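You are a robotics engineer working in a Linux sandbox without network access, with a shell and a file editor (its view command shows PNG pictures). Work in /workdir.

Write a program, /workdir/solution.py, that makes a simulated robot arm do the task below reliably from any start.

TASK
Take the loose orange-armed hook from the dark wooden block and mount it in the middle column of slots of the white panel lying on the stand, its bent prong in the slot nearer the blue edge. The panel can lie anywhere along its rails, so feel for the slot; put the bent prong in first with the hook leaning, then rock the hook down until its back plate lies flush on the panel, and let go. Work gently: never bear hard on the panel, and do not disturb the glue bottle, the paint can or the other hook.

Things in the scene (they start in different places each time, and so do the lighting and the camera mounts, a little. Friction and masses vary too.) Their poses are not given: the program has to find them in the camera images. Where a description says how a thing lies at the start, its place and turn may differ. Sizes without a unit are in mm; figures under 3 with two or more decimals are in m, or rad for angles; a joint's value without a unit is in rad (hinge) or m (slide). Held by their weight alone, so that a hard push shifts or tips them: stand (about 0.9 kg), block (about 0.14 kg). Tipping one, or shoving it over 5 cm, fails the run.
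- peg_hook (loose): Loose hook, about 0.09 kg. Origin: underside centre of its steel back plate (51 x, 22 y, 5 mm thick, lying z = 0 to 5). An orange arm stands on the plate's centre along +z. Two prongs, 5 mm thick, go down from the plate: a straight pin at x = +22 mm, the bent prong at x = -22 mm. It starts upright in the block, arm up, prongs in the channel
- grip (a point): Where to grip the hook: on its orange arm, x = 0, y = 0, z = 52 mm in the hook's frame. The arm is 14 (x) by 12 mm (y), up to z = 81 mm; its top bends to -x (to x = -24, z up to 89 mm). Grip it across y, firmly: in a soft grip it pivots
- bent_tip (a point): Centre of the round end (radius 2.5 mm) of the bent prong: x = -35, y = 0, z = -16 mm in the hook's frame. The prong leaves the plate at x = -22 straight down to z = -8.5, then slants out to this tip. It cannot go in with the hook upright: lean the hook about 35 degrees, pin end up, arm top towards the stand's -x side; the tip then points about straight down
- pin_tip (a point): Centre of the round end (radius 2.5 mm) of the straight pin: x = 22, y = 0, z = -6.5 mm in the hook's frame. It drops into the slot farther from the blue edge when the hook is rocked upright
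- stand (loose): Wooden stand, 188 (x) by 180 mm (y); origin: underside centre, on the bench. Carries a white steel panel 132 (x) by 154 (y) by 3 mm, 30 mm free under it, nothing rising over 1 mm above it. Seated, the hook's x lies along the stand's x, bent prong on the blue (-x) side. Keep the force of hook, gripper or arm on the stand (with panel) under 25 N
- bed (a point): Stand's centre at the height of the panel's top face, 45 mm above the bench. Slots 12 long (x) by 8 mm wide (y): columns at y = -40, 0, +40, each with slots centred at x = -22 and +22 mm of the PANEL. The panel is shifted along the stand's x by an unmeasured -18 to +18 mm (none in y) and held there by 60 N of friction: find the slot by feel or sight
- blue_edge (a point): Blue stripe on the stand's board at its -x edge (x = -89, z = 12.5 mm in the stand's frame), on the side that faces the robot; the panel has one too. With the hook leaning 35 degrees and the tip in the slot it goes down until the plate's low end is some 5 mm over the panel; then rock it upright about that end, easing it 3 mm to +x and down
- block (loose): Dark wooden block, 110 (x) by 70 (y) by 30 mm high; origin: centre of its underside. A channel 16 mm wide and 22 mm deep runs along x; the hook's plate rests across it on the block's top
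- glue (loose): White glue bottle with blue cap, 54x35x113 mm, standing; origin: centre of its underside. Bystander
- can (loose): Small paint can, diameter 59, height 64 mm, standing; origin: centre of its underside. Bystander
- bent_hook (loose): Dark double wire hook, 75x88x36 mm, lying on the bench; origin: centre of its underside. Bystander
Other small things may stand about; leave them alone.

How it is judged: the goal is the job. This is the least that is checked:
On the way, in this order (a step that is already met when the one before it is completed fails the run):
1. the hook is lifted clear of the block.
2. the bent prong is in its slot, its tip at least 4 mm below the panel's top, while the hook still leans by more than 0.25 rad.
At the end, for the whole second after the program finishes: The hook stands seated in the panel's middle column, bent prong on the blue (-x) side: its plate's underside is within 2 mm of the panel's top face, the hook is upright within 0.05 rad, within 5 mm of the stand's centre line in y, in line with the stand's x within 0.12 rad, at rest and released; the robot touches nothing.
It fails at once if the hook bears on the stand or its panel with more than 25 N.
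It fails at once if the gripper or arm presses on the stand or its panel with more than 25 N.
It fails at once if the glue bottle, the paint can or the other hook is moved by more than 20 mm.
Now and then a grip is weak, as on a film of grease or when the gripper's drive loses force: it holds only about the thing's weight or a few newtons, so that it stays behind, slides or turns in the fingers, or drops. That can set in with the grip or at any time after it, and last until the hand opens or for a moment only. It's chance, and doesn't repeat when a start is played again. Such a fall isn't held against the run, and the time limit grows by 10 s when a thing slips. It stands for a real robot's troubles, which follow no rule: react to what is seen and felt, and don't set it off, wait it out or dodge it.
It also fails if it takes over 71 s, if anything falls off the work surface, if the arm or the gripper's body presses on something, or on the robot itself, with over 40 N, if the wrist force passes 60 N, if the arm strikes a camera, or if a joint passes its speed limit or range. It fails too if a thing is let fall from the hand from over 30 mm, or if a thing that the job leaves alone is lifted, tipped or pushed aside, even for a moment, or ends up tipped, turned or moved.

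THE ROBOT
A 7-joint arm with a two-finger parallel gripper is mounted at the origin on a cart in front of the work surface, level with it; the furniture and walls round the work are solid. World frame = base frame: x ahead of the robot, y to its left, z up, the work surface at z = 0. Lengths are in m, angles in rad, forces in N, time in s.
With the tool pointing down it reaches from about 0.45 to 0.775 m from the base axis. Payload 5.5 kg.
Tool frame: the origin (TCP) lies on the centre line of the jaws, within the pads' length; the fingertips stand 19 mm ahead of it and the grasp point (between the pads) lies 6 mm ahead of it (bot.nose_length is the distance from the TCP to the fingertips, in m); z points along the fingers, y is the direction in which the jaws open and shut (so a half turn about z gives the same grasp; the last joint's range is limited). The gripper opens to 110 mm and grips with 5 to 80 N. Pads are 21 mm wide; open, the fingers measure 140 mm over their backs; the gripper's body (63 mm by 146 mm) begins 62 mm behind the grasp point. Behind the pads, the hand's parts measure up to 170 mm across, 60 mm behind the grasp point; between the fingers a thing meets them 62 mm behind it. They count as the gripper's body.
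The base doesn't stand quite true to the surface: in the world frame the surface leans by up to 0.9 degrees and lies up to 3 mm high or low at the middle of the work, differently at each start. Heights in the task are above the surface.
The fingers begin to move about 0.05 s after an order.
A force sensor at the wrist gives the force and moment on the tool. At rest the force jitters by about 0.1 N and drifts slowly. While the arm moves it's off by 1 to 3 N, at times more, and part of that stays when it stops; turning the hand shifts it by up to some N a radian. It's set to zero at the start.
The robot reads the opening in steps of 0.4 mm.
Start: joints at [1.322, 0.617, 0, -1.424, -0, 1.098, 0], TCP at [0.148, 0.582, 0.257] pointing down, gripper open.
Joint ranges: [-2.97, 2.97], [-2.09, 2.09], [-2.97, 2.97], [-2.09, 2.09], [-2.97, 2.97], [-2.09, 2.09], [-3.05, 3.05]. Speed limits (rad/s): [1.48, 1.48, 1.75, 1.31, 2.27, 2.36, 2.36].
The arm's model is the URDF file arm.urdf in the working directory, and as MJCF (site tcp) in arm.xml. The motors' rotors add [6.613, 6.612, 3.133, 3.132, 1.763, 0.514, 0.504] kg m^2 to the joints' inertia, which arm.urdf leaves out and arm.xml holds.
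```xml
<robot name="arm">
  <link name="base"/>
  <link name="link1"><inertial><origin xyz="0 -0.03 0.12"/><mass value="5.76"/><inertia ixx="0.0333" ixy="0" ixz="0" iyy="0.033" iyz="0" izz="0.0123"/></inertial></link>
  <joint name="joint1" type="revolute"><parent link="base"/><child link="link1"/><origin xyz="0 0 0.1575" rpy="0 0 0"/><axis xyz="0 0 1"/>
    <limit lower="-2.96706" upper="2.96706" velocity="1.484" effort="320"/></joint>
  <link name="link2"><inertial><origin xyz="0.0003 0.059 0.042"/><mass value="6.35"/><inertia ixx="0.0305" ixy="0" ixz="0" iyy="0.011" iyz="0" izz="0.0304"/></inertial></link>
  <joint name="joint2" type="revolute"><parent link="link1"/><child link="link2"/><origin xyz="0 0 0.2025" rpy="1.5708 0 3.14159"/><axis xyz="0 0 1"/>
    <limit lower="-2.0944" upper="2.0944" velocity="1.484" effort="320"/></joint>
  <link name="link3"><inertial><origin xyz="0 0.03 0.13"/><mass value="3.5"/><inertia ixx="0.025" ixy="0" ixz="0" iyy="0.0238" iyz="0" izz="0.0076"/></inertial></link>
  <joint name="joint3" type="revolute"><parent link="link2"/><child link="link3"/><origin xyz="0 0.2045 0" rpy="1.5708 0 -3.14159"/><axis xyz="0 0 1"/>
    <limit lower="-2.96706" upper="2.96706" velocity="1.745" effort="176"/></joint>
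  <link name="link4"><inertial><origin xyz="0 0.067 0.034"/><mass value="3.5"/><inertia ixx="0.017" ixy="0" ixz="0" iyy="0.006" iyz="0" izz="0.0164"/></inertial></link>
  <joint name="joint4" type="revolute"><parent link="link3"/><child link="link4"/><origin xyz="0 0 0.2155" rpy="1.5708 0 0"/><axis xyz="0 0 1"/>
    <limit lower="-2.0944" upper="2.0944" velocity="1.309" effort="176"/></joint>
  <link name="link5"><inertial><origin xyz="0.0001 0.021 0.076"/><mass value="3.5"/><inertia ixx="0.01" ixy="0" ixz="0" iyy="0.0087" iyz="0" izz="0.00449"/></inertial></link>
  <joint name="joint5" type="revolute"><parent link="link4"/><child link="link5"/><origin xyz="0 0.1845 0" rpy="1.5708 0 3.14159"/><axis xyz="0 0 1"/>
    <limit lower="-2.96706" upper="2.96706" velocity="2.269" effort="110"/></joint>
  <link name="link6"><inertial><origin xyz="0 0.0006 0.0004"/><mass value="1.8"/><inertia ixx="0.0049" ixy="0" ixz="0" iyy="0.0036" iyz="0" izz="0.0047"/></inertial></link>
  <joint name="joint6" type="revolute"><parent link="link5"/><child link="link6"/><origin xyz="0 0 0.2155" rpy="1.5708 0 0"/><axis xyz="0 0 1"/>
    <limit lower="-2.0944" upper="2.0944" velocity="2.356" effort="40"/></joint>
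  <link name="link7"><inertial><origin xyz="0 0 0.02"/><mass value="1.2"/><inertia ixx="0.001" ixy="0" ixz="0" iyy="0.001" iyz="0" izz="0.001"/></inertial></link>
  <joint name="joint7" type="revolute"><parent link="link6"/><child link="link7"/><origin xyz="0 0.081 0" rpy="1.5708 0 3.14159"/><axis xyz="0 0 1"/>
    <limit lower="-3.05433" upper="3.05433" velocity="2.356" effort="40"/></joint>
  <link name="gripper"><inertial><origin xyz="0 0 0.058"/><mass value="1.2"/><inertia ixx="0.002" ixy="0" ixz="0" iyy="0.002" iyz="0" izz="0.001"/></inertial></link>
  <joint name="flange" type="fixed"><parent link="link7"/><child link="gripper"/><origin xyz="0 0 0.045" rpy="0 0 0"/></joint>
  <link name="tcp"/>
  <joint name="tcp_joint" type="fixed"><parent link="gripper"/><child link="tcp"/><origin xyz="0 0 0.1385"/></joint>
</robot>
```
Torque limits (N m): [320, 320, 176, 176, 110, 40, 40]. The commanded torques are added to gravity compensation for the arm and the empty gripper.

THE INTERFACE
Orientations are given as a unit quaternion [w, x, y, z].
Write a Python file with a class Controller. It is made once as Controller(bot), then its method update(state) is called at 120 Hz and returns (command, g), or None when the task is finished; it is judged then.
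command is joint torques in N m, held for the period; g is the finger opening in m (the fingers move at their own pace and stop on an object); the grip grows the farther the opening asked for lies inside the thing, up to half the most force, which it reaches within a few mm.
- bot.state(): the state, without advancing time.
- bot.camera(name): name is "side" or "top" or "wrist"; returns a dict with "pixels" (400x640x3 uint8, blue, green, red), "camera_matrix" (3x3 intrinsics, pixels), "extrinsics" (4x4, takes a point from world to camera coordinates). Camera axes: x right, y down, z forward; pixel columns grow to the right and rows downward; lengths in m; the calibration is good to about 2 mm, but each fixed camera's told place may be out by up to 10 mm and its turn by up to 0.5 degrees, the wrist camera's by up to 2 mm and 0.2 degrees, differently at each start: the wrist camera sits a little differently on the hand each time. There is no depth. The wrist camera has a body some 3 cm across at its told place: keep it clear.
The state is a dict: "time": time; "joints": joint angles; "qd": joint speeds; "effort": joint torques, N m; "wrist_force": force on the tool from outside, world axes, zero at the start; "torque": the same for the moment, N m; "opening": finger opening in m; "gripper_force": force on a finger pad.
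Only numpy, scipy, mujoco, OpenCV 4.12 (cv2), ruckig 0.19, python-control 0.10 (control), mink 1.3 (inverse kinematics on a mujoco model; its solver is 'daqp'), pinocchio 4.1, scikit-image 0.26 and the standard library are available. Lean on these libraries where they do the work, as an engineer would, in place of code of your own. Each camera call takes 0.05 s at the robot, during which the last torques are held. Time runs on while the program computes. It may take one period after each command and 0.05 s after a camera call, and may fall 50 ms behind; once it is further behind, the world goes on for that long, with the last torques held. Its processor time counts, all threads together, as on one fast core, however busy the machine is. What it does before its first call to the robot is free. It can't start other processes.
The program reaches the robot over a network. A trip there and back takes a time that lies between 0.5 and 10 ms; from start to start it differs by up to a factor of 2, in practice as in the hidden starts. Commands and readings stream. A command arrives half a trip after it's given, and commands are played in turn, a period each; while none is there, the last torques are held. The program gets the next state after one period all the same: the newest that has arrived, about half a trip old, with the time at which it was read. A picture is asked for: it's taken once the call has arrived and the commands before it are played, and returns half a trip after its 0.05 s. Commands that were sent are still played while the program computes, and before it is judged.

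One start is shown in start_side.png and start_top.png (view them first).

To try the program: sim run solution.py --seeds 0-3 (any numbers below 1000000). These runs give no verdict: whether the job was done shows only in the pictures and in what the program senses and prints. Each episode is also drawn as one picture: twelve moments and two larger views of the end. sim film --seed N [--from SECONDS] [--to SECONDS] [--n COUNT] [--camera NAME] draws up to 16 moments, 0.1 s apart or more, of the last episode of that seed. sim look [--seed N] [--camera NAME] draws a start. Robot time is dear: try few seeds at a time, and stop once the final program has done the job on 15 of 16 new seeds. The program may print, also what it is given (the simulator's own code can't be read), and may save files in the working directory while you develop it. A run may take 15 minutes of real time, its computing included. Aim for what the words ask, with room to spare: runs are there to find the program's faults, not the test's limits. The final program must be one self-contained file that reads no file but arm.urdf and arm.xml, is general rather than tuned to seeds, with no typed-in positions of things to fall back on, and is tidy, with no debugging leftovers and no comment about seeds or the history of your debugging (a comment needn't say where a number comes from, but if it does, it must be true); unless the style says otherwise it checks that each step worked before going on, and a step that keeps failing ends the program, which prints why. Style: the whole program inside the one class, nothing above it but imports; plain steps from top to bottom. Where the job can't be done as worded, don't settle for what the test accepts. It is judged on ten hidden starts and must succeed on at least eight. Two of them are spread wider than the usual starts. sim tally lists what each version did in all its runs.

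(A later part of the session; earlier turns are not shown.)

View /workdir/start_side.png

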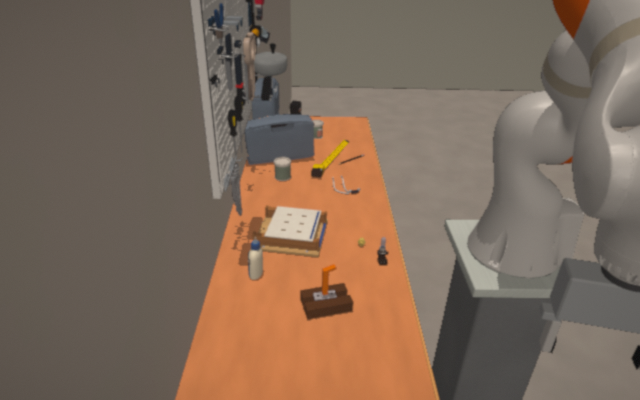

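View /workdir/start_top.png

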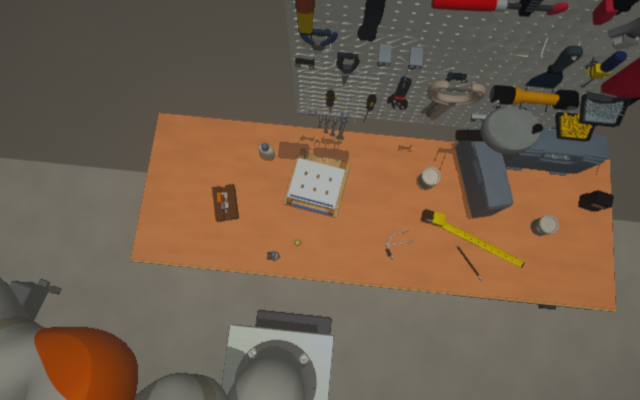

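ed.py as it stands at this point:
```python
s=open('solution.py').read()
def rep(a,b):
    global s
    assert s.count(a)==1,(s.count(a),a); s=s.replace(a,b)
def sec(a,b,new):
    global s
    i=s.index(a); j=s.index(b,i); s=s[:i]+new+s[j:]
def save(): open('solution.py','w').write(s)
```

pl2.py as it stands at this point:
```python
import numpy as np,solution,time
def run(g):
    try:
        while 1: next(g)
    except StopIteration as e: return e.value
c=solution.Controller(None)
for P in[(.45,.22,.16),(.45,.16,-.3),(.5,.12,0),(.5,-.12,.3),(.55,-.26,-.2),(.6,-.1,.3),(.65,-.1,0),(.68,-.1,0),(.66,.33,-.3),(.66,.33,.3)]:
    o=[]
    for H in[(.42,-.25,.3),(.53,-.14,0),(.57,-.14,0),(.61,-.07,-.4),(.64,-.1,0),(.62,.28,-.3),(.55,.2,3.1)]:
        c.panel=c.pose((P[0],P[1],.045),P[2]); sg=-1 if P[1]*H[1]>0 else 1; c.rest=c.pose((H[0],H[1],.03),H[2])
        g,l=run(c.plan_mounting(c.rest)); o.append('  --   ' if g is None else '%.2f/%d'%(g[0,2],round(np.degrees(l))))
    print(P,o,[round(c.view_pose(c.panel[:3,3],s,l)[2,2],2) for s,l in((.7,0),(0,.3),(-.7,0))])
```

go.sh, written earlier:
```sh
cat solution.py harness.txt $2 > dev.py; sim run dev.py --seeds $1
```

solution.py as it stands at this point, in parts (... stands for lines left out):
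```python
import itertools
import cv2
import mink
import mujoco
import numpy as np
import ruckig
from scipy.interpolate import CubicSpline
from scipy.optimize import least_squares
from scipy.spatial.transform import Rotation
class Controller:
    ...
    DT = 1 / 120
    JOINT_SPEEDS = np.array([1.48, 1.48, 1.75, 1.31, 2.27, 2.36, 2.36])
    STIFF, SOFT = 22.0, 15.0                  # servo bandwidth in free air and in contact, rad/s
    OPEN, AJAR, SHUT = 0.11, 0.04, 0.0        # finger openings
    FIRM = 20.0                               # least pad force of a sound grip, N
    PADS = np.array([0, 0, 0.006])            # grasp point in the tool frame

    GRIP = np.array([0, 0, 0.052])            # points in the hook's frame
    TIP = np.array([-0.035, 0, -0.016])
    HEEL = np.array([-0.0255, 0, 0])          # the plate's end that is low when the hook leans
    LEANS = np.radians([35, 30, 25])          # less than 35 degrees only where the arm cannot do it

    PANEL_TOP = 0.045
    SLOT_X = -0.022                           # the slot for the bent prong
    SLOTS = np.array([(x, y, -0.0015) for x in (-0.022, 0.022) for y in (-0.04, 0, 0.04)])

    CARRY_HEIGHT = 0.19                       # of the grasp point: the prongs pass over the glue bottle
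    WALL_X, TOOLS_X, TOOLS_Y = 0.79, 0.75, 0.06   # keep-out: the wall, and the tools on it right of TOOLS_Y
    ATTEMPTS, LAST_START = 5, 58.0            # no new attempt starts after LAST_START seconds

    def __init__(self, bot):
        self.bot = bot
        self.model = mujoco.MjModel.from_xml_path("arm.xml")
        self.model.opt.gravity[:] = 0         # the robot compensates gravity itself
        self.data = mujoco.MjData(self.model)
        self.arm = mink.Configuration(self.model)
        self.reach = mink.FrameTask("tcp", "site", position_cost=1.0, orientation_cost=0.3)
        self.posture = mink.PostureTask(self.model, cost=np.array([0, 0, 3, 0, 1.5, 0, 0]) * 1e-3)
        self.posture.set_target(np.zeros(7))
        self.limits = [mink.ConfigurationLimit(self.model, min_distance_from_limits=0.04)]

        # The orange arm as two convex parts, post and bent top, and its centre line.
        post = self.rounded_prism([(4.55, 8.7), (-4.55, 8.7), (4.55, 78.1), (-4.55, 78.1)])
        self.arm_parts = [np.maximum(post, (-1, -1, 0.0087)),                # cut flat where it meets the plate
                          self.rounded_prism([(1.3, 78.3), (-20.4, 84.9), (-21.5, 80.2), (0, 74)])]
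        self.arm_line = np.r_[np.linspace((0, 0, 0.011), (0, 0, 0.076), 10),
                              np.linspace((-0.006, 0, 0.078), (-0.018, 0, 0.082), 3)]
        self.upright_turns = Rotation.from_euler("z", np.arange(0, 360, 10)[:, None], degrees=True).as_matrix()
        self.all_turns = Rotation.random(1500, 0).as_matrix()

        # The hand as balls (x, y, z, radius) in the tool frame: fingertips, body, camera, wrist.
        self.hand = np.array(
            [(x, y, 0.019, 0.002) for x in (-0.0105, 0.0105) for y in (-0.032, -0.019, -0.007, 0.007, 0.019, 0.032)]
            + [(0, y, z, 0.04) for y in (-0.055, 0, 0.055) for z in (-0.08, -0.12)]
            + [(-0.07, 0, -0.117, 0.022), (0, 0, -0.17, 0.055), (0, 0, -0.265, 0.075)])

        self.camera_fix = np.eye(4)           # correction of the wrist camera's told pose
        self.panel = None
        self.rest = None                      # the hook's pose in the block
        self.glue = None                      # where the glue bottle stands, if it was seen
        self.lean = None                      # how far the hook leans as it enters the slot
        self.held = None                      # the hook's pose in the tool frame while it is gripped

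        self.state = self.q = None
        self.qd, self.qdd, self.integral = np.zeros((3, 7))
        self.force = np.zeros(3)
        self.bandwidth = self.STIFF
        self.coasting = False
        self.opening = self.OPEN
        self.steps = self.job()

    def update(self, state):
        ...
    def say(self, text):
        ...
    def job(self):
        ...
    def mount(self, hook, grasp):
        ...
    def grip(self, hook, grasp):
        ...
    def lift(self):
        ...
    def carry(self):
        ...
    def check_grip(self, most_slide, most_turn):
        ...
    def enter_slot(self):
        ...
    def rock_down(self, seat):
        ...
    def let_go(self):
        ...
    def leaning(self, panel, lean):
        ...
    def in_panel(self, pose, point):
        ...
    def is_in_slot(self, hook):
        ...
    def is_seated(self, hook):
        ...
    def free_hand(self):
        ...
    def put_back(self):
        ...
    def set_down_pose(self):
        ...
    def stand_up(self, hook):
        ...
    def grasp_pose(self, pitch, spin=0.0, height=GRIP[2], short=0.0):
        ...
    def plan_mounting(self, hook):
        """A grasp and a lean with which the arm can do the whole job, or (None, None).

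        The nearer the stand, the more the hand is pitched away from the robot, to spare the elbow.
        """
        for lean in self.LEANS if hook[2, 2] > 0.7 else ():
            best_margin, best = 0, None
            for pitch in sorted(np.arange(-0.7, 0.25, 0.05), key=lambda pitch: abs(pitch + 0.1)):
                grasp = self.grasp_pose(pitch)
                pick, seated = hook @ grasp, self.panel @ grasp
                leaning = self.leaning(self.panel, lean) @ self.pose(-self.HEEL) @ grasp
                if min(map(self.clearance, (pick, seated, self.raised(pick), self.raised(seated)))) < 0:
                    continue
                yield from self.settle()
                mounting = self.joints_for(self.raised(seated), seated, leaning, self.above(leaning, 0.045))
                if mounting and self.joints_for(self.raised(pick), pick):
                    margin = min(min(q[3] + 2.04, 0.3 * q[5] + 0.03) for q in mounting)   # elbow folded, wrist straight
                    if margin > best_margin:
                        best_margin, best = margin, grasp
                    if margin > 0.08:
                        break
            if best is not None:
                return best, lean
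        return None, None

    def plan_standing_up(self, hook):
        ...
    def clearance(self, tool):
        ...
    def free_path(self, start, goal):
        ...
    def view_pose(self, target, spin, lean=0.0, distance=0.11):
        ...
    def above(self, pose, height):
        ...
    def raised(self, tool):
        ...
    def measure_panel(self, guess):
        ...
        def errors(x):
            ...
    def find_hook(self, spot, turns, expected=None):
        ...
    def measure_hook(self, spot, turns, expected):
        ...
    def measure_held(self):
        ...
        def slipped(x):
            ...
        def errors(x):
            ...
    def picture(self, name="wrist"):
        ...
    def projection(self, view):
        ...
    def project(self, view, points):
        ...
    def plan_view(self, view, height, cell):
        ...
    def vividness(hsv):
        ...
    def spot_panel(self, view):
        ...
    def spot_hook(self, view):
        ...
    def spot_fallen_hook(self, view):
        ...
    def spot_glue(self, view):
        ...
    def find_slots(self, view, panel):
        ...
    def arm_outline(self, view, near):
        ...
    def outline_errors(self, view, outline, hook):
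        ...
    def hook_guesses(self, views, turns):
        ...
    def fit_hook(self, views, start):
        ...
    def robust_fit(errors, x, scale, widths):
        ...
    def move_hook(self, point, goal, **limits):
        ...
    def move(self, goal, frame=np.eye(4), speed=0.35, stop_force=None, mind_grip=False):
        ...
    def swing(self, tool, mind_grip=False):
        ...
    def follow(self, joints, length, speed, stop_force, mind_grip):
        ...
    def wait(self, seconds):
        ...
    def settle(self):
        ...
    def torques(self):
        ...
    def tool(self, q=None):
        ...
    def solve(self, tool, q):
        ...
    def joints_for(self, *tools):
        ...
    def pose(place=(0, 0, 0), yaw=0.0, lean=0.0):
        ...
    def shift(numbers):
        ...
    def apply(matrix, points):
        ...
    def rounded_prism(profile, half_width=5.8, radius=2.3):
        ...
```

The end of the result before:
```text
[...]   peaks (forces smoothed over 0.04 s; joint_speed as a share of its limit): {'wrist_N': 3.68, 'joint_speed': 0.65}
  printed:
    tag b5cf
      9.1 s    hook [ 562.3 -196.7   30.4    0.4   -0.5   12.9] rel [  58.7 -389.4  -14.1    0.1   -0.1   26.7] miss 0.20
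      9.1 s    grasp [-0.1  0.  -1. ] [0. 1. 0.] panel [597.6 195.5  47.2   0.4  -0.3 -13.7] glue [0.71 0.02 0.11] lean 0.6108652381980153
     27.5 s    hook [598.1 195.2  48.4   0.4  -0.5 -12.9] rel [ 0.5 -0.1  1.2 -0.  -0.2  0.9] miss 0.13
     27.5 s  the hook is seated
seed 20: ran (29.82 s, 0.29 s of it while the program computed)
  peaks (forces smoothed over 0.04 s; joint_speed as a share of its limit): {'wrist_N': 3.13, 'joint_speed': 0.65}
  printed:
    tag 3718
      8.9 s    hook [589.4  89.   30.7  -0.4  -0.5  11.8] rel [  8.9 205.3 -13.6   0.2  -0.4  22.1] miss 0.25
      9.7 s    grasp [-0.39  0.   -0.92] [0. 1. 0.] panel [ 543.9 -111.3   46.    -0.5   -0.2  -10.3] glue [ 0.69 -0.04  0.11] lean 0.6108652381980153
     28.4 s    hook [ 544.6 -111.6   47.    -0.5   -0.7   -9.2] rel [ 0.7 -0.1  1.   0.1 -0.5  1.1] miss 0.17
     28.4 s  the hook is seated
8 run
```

```bash
cd /workdir; python - <<'E'
import pickle,cv2,numpy as np,solution
np.set_printoptions(precision=3,suppress=True,linewidth=170)
def run(g):
    try:
        while 1: next(g)
    except StopIteration as e: return e.value
c=solution.Controller(None)
for P,H,p in(((.4787,.2258,.0418,8.7),(.5821,-.1417,.031,-6.3),-.35),((.5439,-.1113,.046,-10.3),(.5894,.089,.031,11.8),-.4),((.587,.1974,.049,16.9),(.5994,-.1067,.031,5.9),-.25)):
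    c.panel=c.pose(P[:3],np.radians(P[3])); c.rest=c.pose(H[:3],np.radians(H[3])); g=c.grasp_pose(p)
    a,b=(c.joints_for(c.raised(T@g))[0] for T in(c.rest,c.panel)); J=c.free_path(a,b)
    from scipy.interpolate import CubicSpline
    print(np.array([c.apply(c.tool(q),np.array([0,0,-.2645])) for q in CubicSpline((0,.5,1),J)(np.linspace(0,1,11))]).T)
E
cat > wall.txt <<'E'
    def job(s):
        yield from s.picture('top'); yield from s.picture('side')
        s.panel=s.pose((.5,0,.045))
        for y,z in((.2,.42),(-.02,.42),(-.25,.42),(-.25,.3),(.15,.3)):
            T=s.pose((.6,y,z),-y*1.5,1.15)@s.pose(lean=np.pi); T[0,3]=.66
            q=s.joints_for(T); print(q)
            if q: yield from s.follow([s.q,q[0]],.5,.4,15,False); yield from s.picture()
E
sim film --seed 14 --from 15.2 --to 15.8 --n 4 --camera side
```

```bash
cd /workdir; cp $(ls -t pics/film_*_14.png | head -1) f.png; ls -t pics | head -3; python - <<'E'
import pickle,cv2,numpy as np
D=pickle.load(open('d/p0.pkl','rb'))
S=pickle.load(open('d/f909.pkl','rb'))['shots']
f=lambda im,x0,x1,y1:cv2.resize(cv2.convertScaleAbs(im[:y1,x0:x1],alpha=1.5),None,fx=4,fy=4,interpolation=cv2.INTER_CUBIC)
cv2.imwrite('m.png',np.vstack([np.hstack([f(a['pixels'],170,320,220),f(b['pixels'],240,500,220)]) for a,b in((D['side'],D['top']),(S[1],S[0]))]))
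E
```

View /workdir/m.png

View /workdir/f.png

```text
[[ 0.674  0.676  0.675  0.671  0.664  0.654  0.642  0.628  0.611  0.592  0.57 ]
 [-0.152 -0.109 -0.066 -0.024  0.017  0.058  0.097  0.135  0.172  0.207  0.24 ]
 [ 0.444  0.444  0.444  0.444  0.444  0.444  0.444  0.444  0.444  0.444  0.444]]
[[ 0.693  0.679  0.667  0.656  0.648  0.641  0.638  0.637  0.638  0.642  0.648]
 [ 0.111  0.083  0.058  0.033  0.009 -0.014 -0.036 -0.059 -0.082 -0.106 -0.13 ]
 [ 0.439  0.447  0.453  0.457  0.459  0.459  0.458  0.456  0.452  0.446  0.439]]
[[ 0.666  0.664  0.662  0.661  0.659  0.657  0.656  0.655  0.654  0.652  0.651]
 [-0.1   -0.067 -0.035 -0.004  0.028  0.059  0.09   0.121  0.153  0.184  0.217]
 [ 0.452  0.456  0.459  0.46   0.462  0.462  0.462  0.461  0.459  0.456  0.452]]
picture: /workdir/pics/part_0_14.png
```

```text
part_0_14.png
film_23_20.png
film_23_19.png
```

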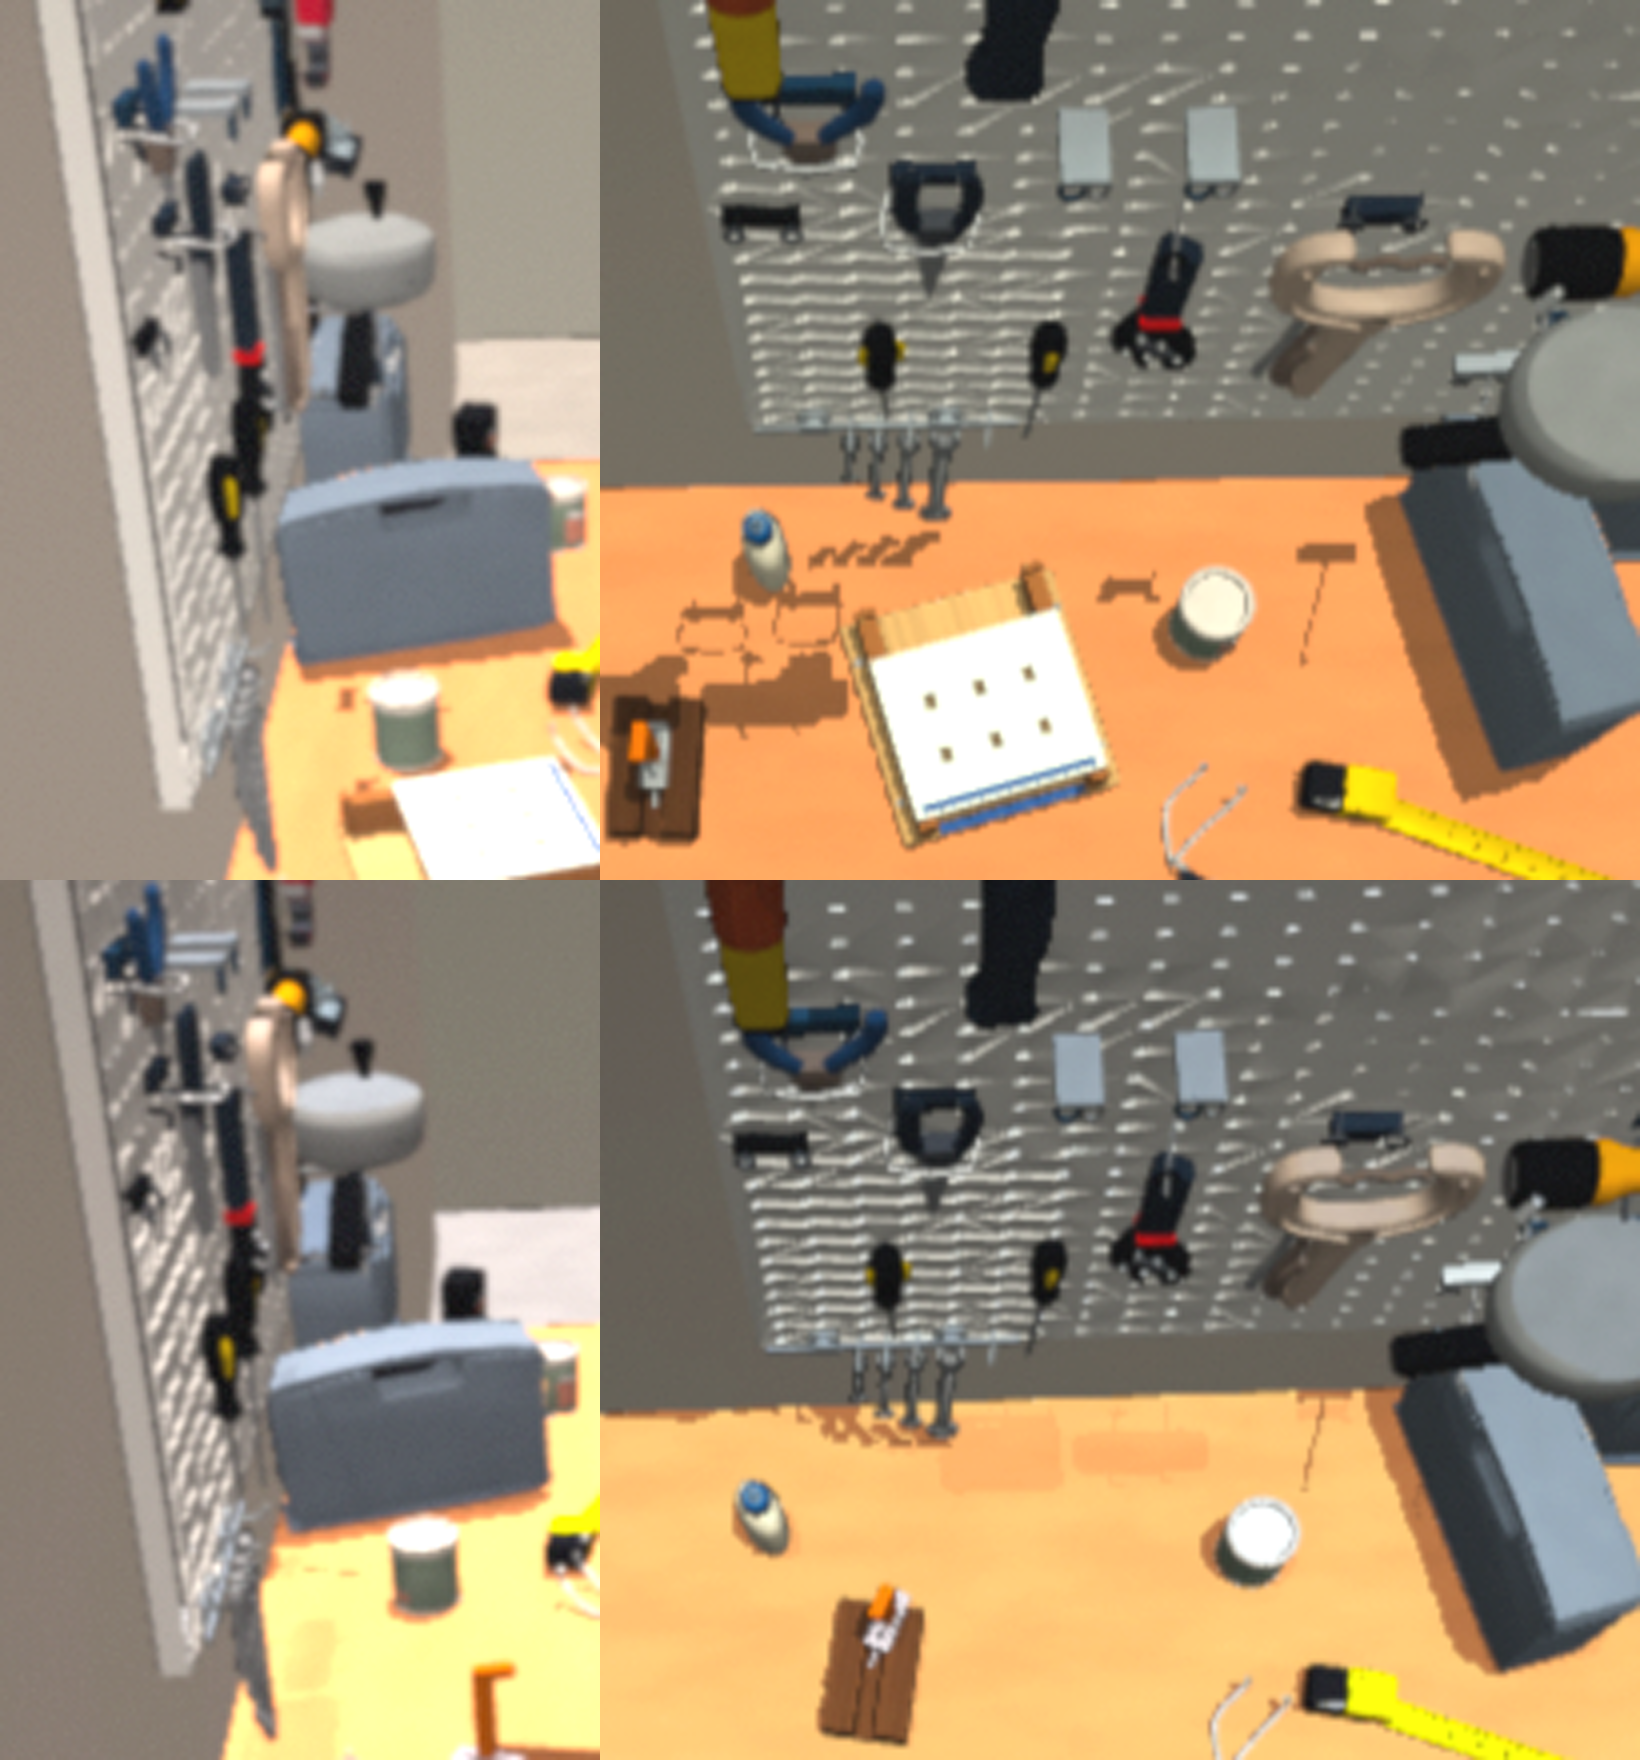

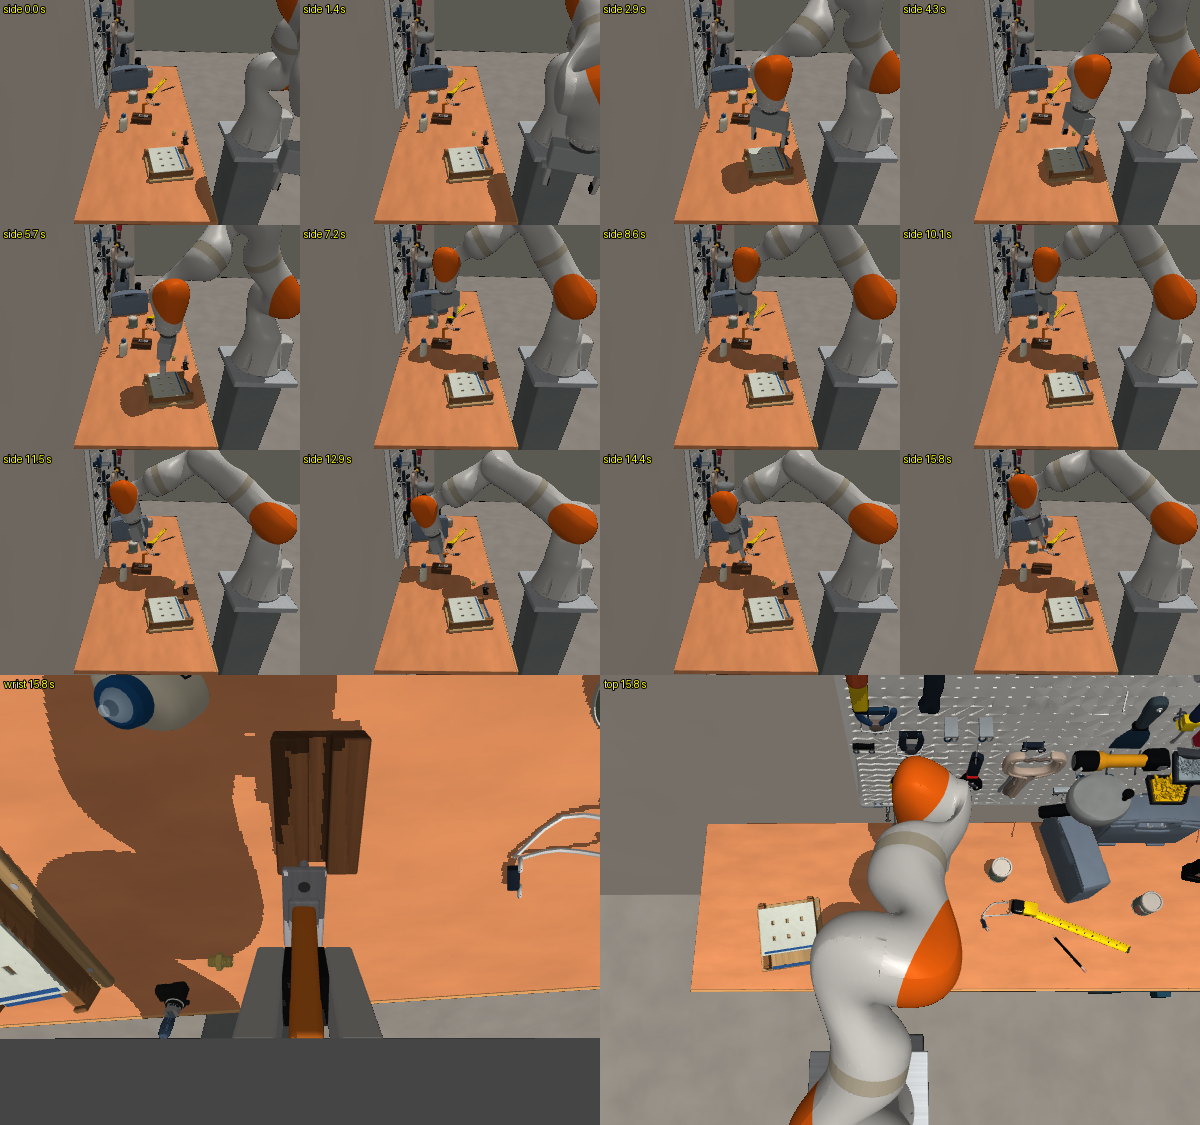

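```bash
cd /workdir; python - <<'E'
import pickle,cv2,numpy as np
np.set_printoptions(precision=3,suppress=True)
D=pickle.load(open('d/p0.pkl','rb'));S=pickle.load(open('d/f909.pkl','rb'))['shots']
P=lambda v:v['camera_matrix']@v['extrinsics'][:3]
def tri(a,b,p,q,dy):
    p=np.array([p[0]/4+170-.4,(p[1]-dy)/4-.4]);q=np.array([(q[0]-600)/4+240-.4,(q[1]-dy)/4-.4])
    X=cv2.triangulatePoints(P(a),P(b),p[:,None],q[:,None]); X=X[:,0]/X[3,0]; u=P(a)@X; return X[:3],np.linalg.norm(u[:2]/u[2]-p).round(1)
for n,p,q in(('ring2',(235,247),(935,255)),('ring1',(190,140),(810,168)),('grey1',(243,108),(1085,190)),('grey2',(250,92),(1212,185)),('red',(262,355),(1160,328)),('driver',(242,495),(880,360)),('board corner',(188,805),(770,432)),('saw',(305,200),(1385,322))): print(n,*tri(D['side'],D['top'],p,q,0))
for n,p,q in(('ring2',(224,1098),(935,1180)),('ring1',(180,990),(815,1096)),('grey1',(235,958),(1080,1110))): print(n,*tri(S[1],S[0],p,q,880))
E
```

```text
ring2 [ 0.746 -0.1    0.485] 0.8
ring1 [ 0.755 -0.036  0.559] 1.0
grey1 [ 0.745 -0.175  0.55 ] 0.7
grey2 [ 0.749 -0.24   0.547] 0.9
red [ 0.756 -0.238  0.374] 0.9
driver [ 0.752 -0.068  0.34 ] 0.4
board corner [0.787 0.015 0.16 ] 2.5
saw [ 0.727 -0.352  0.451] 2.7
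ring2 [ 0.745 -0.117  0.484] 1.1
ring1 [ 0.752 -0.054  0.56 ] 0.7
grey1 [ 0.742 -0.194  0.549] 0.1
```

```bash
cd /workdir; python - <<'E'
from ed import *
rep("0.79, 0.75, 0.06 ","0.79, 0.74, 0.04 ")
rep("(0, 0, -0.265, 0.075)","(0, 0, -0.265, 0.083)")
rep("np.radians([35, 30, 25])    ","np.radians([35, 30, 25, 21])")
rep("np.arange(-0.7, 0.25, 0.05)","np.arange(-0.7, 0.25, 0.04)")
rep("(4.55, 8.7), (-4.55, 8.7), (4.55, 78.1), (-4.55, 78.1)","(4.55, 9.5), (-4.55, 9.5), (4.55, 78.9), (-4.55, 78.9)")
rep("0.0087","0.0095")
rep("(1.3, 78.3), (-20.4, 84.9), (-21.5, 80.2), (0, 74)","(1.3, 79.1), (-20.4, 85.7), (-21.5, 81), (0, 75)")
save()
E
python pl2.py | cut -c1-110
cat > drop.txt <<'E'
    dropped=False
    def carry(s):
        if s.dropped:
            yield from Base.carry(s); return
        s.dropped=True; k=int(s.tag,16); rng=np.random.default_rng(k)
        if k%2: p=s.apply(s.panel,np.array([0.0,0.02*rng.choice([-1,1]),.024]))
        else:
            p=(s.rest[:3,3]*.55+s.panel[:3,3]*.45); p[2]=.024
        T=s.pose(p,rng.uniform(-.7,.7))@s.shift([0,0,0,rng.uniform(-.3,.3),0,0])
        s.say(f'TEST lay down on {"panel" if k%2 else "bench"}')
        yield from s.swing(s.raised(T@np.linalg.inv(s.held))); yield from s.move(T,s.held,speed=.15,stop_force=8)
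        s.opening=.1; yield from s.wait(.8); yield from s.move(s.raised(s.tool())); s.opening=0; yield from s.wait(.5)
        raise RuntimeError('TEST drop')
E
sh go.sh 14 | grep -v drawn;  sh go.sh 10,12,13,19 drop.txt | grep -v drawn
```

```text
(0.45, 0.22, 0.16) ['-0.58/35', '-0.44/30', '-0.30/25', '-0.18/21', '  --   ', '-0.33/25', '-0.58/35'] [np.flo
(0.45, 0.16, -0.3) ['-0.61/35', '-0.44/30', '-0.30/21', '  --   ', '  --   ', '-0.33/25', '-0.61/35'] [np.floa
(0.5, 0.12, 0) ['-0.51/35', '-0.44/35', '-0.30/25', '-0.18/21', '  --   ', '-0.33/30', '-0.51/35'] [np.float64
(0.5, -0.12, 0.3) ['-0.51/35', '-0.44/35', '-0.30/30', '-0.18/25', '  --   ', '-0.33/30', '-0.51/35'] [np.floa
(0.55, -0.26, -0.2) ['-0.22/35', '-0.22/35', '-0.22/35', '-0.18/35', '-0.06/35', '-0.22/35', '-0.22/35'] [np.f
(0.6, -0.1, 0.3) ['-0.14/35', '-0.14/35', '-0.14/35', '-0.14/35', '-0.06/35', '-0.14/35', '-0.14/35'] [np.floa
(0.65, -0.1, 0) ['0.02/30', '0.02/30', '0.02/30', '0.02/30', '0.02/30', '0.02/30', '0.02/30'] [np.float64(-1.0
(0.68, -0.1, 0) ['  --   ', '  --   ', '  --   ', '  --   ', '  --   ', '  --   ', '  --   '] [np.float64(-0.9
(0.66, 0.33, -0.3) ['-0.10/35', '-0.10/35', '-0.10/35', '-0.10/35', '-0.06/35', '-0.10/35', '-0.10/35'] [np.fl
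(0.66, 0.33, 0.3) ['-0.10/35', '-0.10/35', '-0.10/35', '-0.10/35', '-0.06/35', '-0.10/35', '-0.10/35'] [np.flo
seed 14: ran (30.24 s, 0.61 s of it while the program computed)
  peaks (forces smoothed over 0.04 s; joint_speed as a share of its limit): {'wrist_N': 4.83, 'joint_speed': 0.65}
  printed:
    tag 2791
      8.9 s    hook [ 582.2 -141.6   30.1   -0.2   -0.7   -6.4] rel [  46.3 -378.9  -13.    -0.1   -0.4  -15.2] miss 0.20
     10.6 s    grasp [-0.26  0.   -0.97] [0. 1. 0.] panel [478.7 225.8  41.8  -0.2  -0.2   8.8] glue [ 0.67 -0.04  0.11] lean 0.5235987755982988
     28.8 s    hook [479.1 226.   42.2  -0.3  -0.5   8.2] rel [ 0.5  0.2  0.4 -0.2 -0.2 -0.5] miss 0.16
     28.8 s  the hook is seated
1 run
seed 10: ran (48.04 s, 0.89 s of it while the program computed)
  peaks (forces smoothed over 0.04 s; joint_speed as a share of its limit): {'wrist_N': 2.96, 'joint_speed': 0.65}
  printed:
    tag bf57
      9.4 s    hook [ 491.1 -251.9   30.5    0.3    0.3   13.2] rel [ -70.8 -374.2  -15.1    0.    -0.1   25.1] miss 0.15
     10.0 s    grasp [-0.1  0.  -1. ] [0. 1. 0.] panel [637.6  99.6  45.7   0.2   0.5 -11.9] glue None lean 0.6108652381980153
     14.5 s  TEST lay down on panel
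     19.1 s  TEST drop
     19.3 s  the hook is out of the fingers
     19.9 s  searching for the hook
     24.2 s    hook [629.   80.8  57.5 -91.7  21.  -18.3] rel [ -4.6 -20.1  11.9 -93.1  11.   -9.6] miss 0.19
     24.5 s  the hook lies where the hand cannot take it
     25.5 s  searching for the hook
     29.9 s    hook [629.   80.8  57.5 -91.8  21.  -18.3] rel [ -4.7 -20.2  11.8 -93.1  11.   -9.6] miss 0.19
     30.2 s  the hook lies where the hand cannot take it
     31.2 s  searching for the hook
     35.5 s    hook [629.   80.8  57.5 -91.7  21.  -18.3] rel [ -4.7 -20.2  11.8 -93.   10.9  -9.6] miss 0.19
     35.8 s  the hook lies where the hand cannot take it
     36.8 s  searching for the hook
     41.1 s    hook [628.9  80.7  57.4 -91.6  21.  -18.4] rel [ -4.7 -20.2  11.7 -92.9  11.   -9.7] miss 0.19
     41.4 s  the hook lies where the hand cannot take it
     42.4 s  searching for the hook
     46.7 s    hook [629.   80.7  57.5 -91.6  21.  -18.3] rel [ -4.7 -20.2  11.8 -93.   11.   -9.6] miss 0.20
     46.7 s  giving up: the hook is not seated after 5 attempts
seed 12: ran (39.82 s, 0.71 s of it while the program computed)
  peaks (forces smoothed over 0.04 s; joint_speed as a share of its limit): {'wrist_N': 17.74, 'joint_speed': 0.65}
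  printed:
    tag 277b
      9.6 s    hook [520.  289.6  27.7  -0.3  -0.5 -14.4] rel [-163.3  359.   -16.3   -0.    -0.2   -3.4] miss 0.17
     10.3 s    grasp [-0.14  0.   -0.99] [0. 1. 0.] panel [611.5 -94.   46.2  -0.3  -0.3 -11. ] glue [0.73 0.03 0.11] lean 0.6108652381980153
     15.7 s  TEST lay down on panel
     20.2 s  TEST drop
     20.4 s  the hook is out of the fingers
     21.0 s  searching for the hook
     25.3 s    hook [608.5 -72.6  59.1 -96.7  -4.1   6.3] rel [ -7.   20.3  13.  -95.8 -13.2  14.8] miss 0.29
     25.5 s    grasp [ 0.    0.98 -0.22] [-1.  0.  0.] panel [611.5 -94.   46.2  -0.3  -0.3 -11. ] glue [0.73 0.03 0.11] lean None
     38.5 s  giving up: the hand ran into something
seed 13: ran (48.51 s, 0.85 s of it while the program computed)
  peaks (forces smoothed over 0.04 s; joint_speed as a share of its limit): {'wrist_N': 2.87, 'joint_speed': 0.65}
  printed:
    tag 7a5d
     10.1 s    hook [598.1 247.6  31.    0.3   0.3 -17.8] rel [-39.5 510.2 -14.5   0.1  -0.   -9.6] miss 0.18
     10.3 s    grasp [-0.18  0.   -0.98] [0. 1. 0.] panel [ 564.5 -263.    43.7    0.2    0.3   -8.2] glue [ 0.71 -0.03  0.11] lean 0.6108652381980153
     15.7 s  TEST lay down on panel
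     20.6 s  TEST drop
     20.8 s  the hook is out of the fingers
     21.4 s  searching for the hook
     25.6 s    hook [ 559.8 -279.8   68.7  -99.2   34.5    1.7] rel [  -2.5  -17.2   25.  -101.7   27.1    7.1] miss 0.32
     25.6 s  the hook lies where the hand cannot take it
     26.7 s  searching for the hook
     31.0 s    hook [ 557.8 -280.2   60.7  -93.2   39.1    5.8] rel [ -4.3 -18.   17.  -96.1  32.2  11.4] miss 0.40
     31.0 s  the hook lies where the hand cannot take it
     32.1 s  searching for the hook
     36.4 s    hook [ 557.9 -280.2   61.4  -93.9   38.     4.6] rel [ -4.2 -17.9  17.7 -96.7  31.   10.3] miss 0.36
     36.4 s  the hook lies where the hand cannot take it
     37.4 s  searching for the hook
     41.8 s    hook [ 557.9 -280.2   61.4  -93.8   38.     4.6] rel [ -4.2 -18.   17.7 -96.6  31.   10.3] miss 0.37
     41.8 s  the hook lies where the hand cannot take it
     42.8 s  searching for the hook
     47.1 s    hook [ 557.8 -280.3   61.2  -93.5   38.7    5.3] rel [ -4.3 -18.   17.5 -96.4  31.7  10.9] miss 0.36
     47.1 s  giving up: the hook is not seated after 5 attempts
seed 19: ran (37.87 s, 0.68 s of it while the program computed)
  peaks (forces smoothed over 0.04 s; joint_speed as a share of its limit): {'wrist_N': 20.9, 'joint_speed': 0.65}
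  printed:
    tag b5cf
      9.2 s    hook [ 562.3 -196.7   29.5    0.4   -0.5   13. ] rel [  58.5 -389.5  -14.8    0.1   -0.1   26.7] miss 0.20
      9.2 s    grasp [-0.1  0.  -1. ] [0. 1. 0.] panel [597.6 195.5  47.1   0.4  -0.3 -13.7] glue [0.71 0.02 0.11] lean 0.6108652381980153
     13.8 s  TEST lay down on panel
     18.3 s  TEST drop
     18.5 s  the hook is out of the fingers
     19.2 s  searching for the hook
     23.5 s    hook [586.1 171.2  60.2  91.4  30.6  26.5] rel [ -5.4 -26.2  13.3  87.8  42.1  36.4] miss 0.25
     23.6 s    grasp [-0.   -0.98 -0.22] [ 1. -0.  0.] panel [597.6 195.5  47.1   0.4  -0.3 -13.7] glue [0.71 0.02 0.11] lean None
     36.6 s  giving up: the hand ran into something
4 run
```

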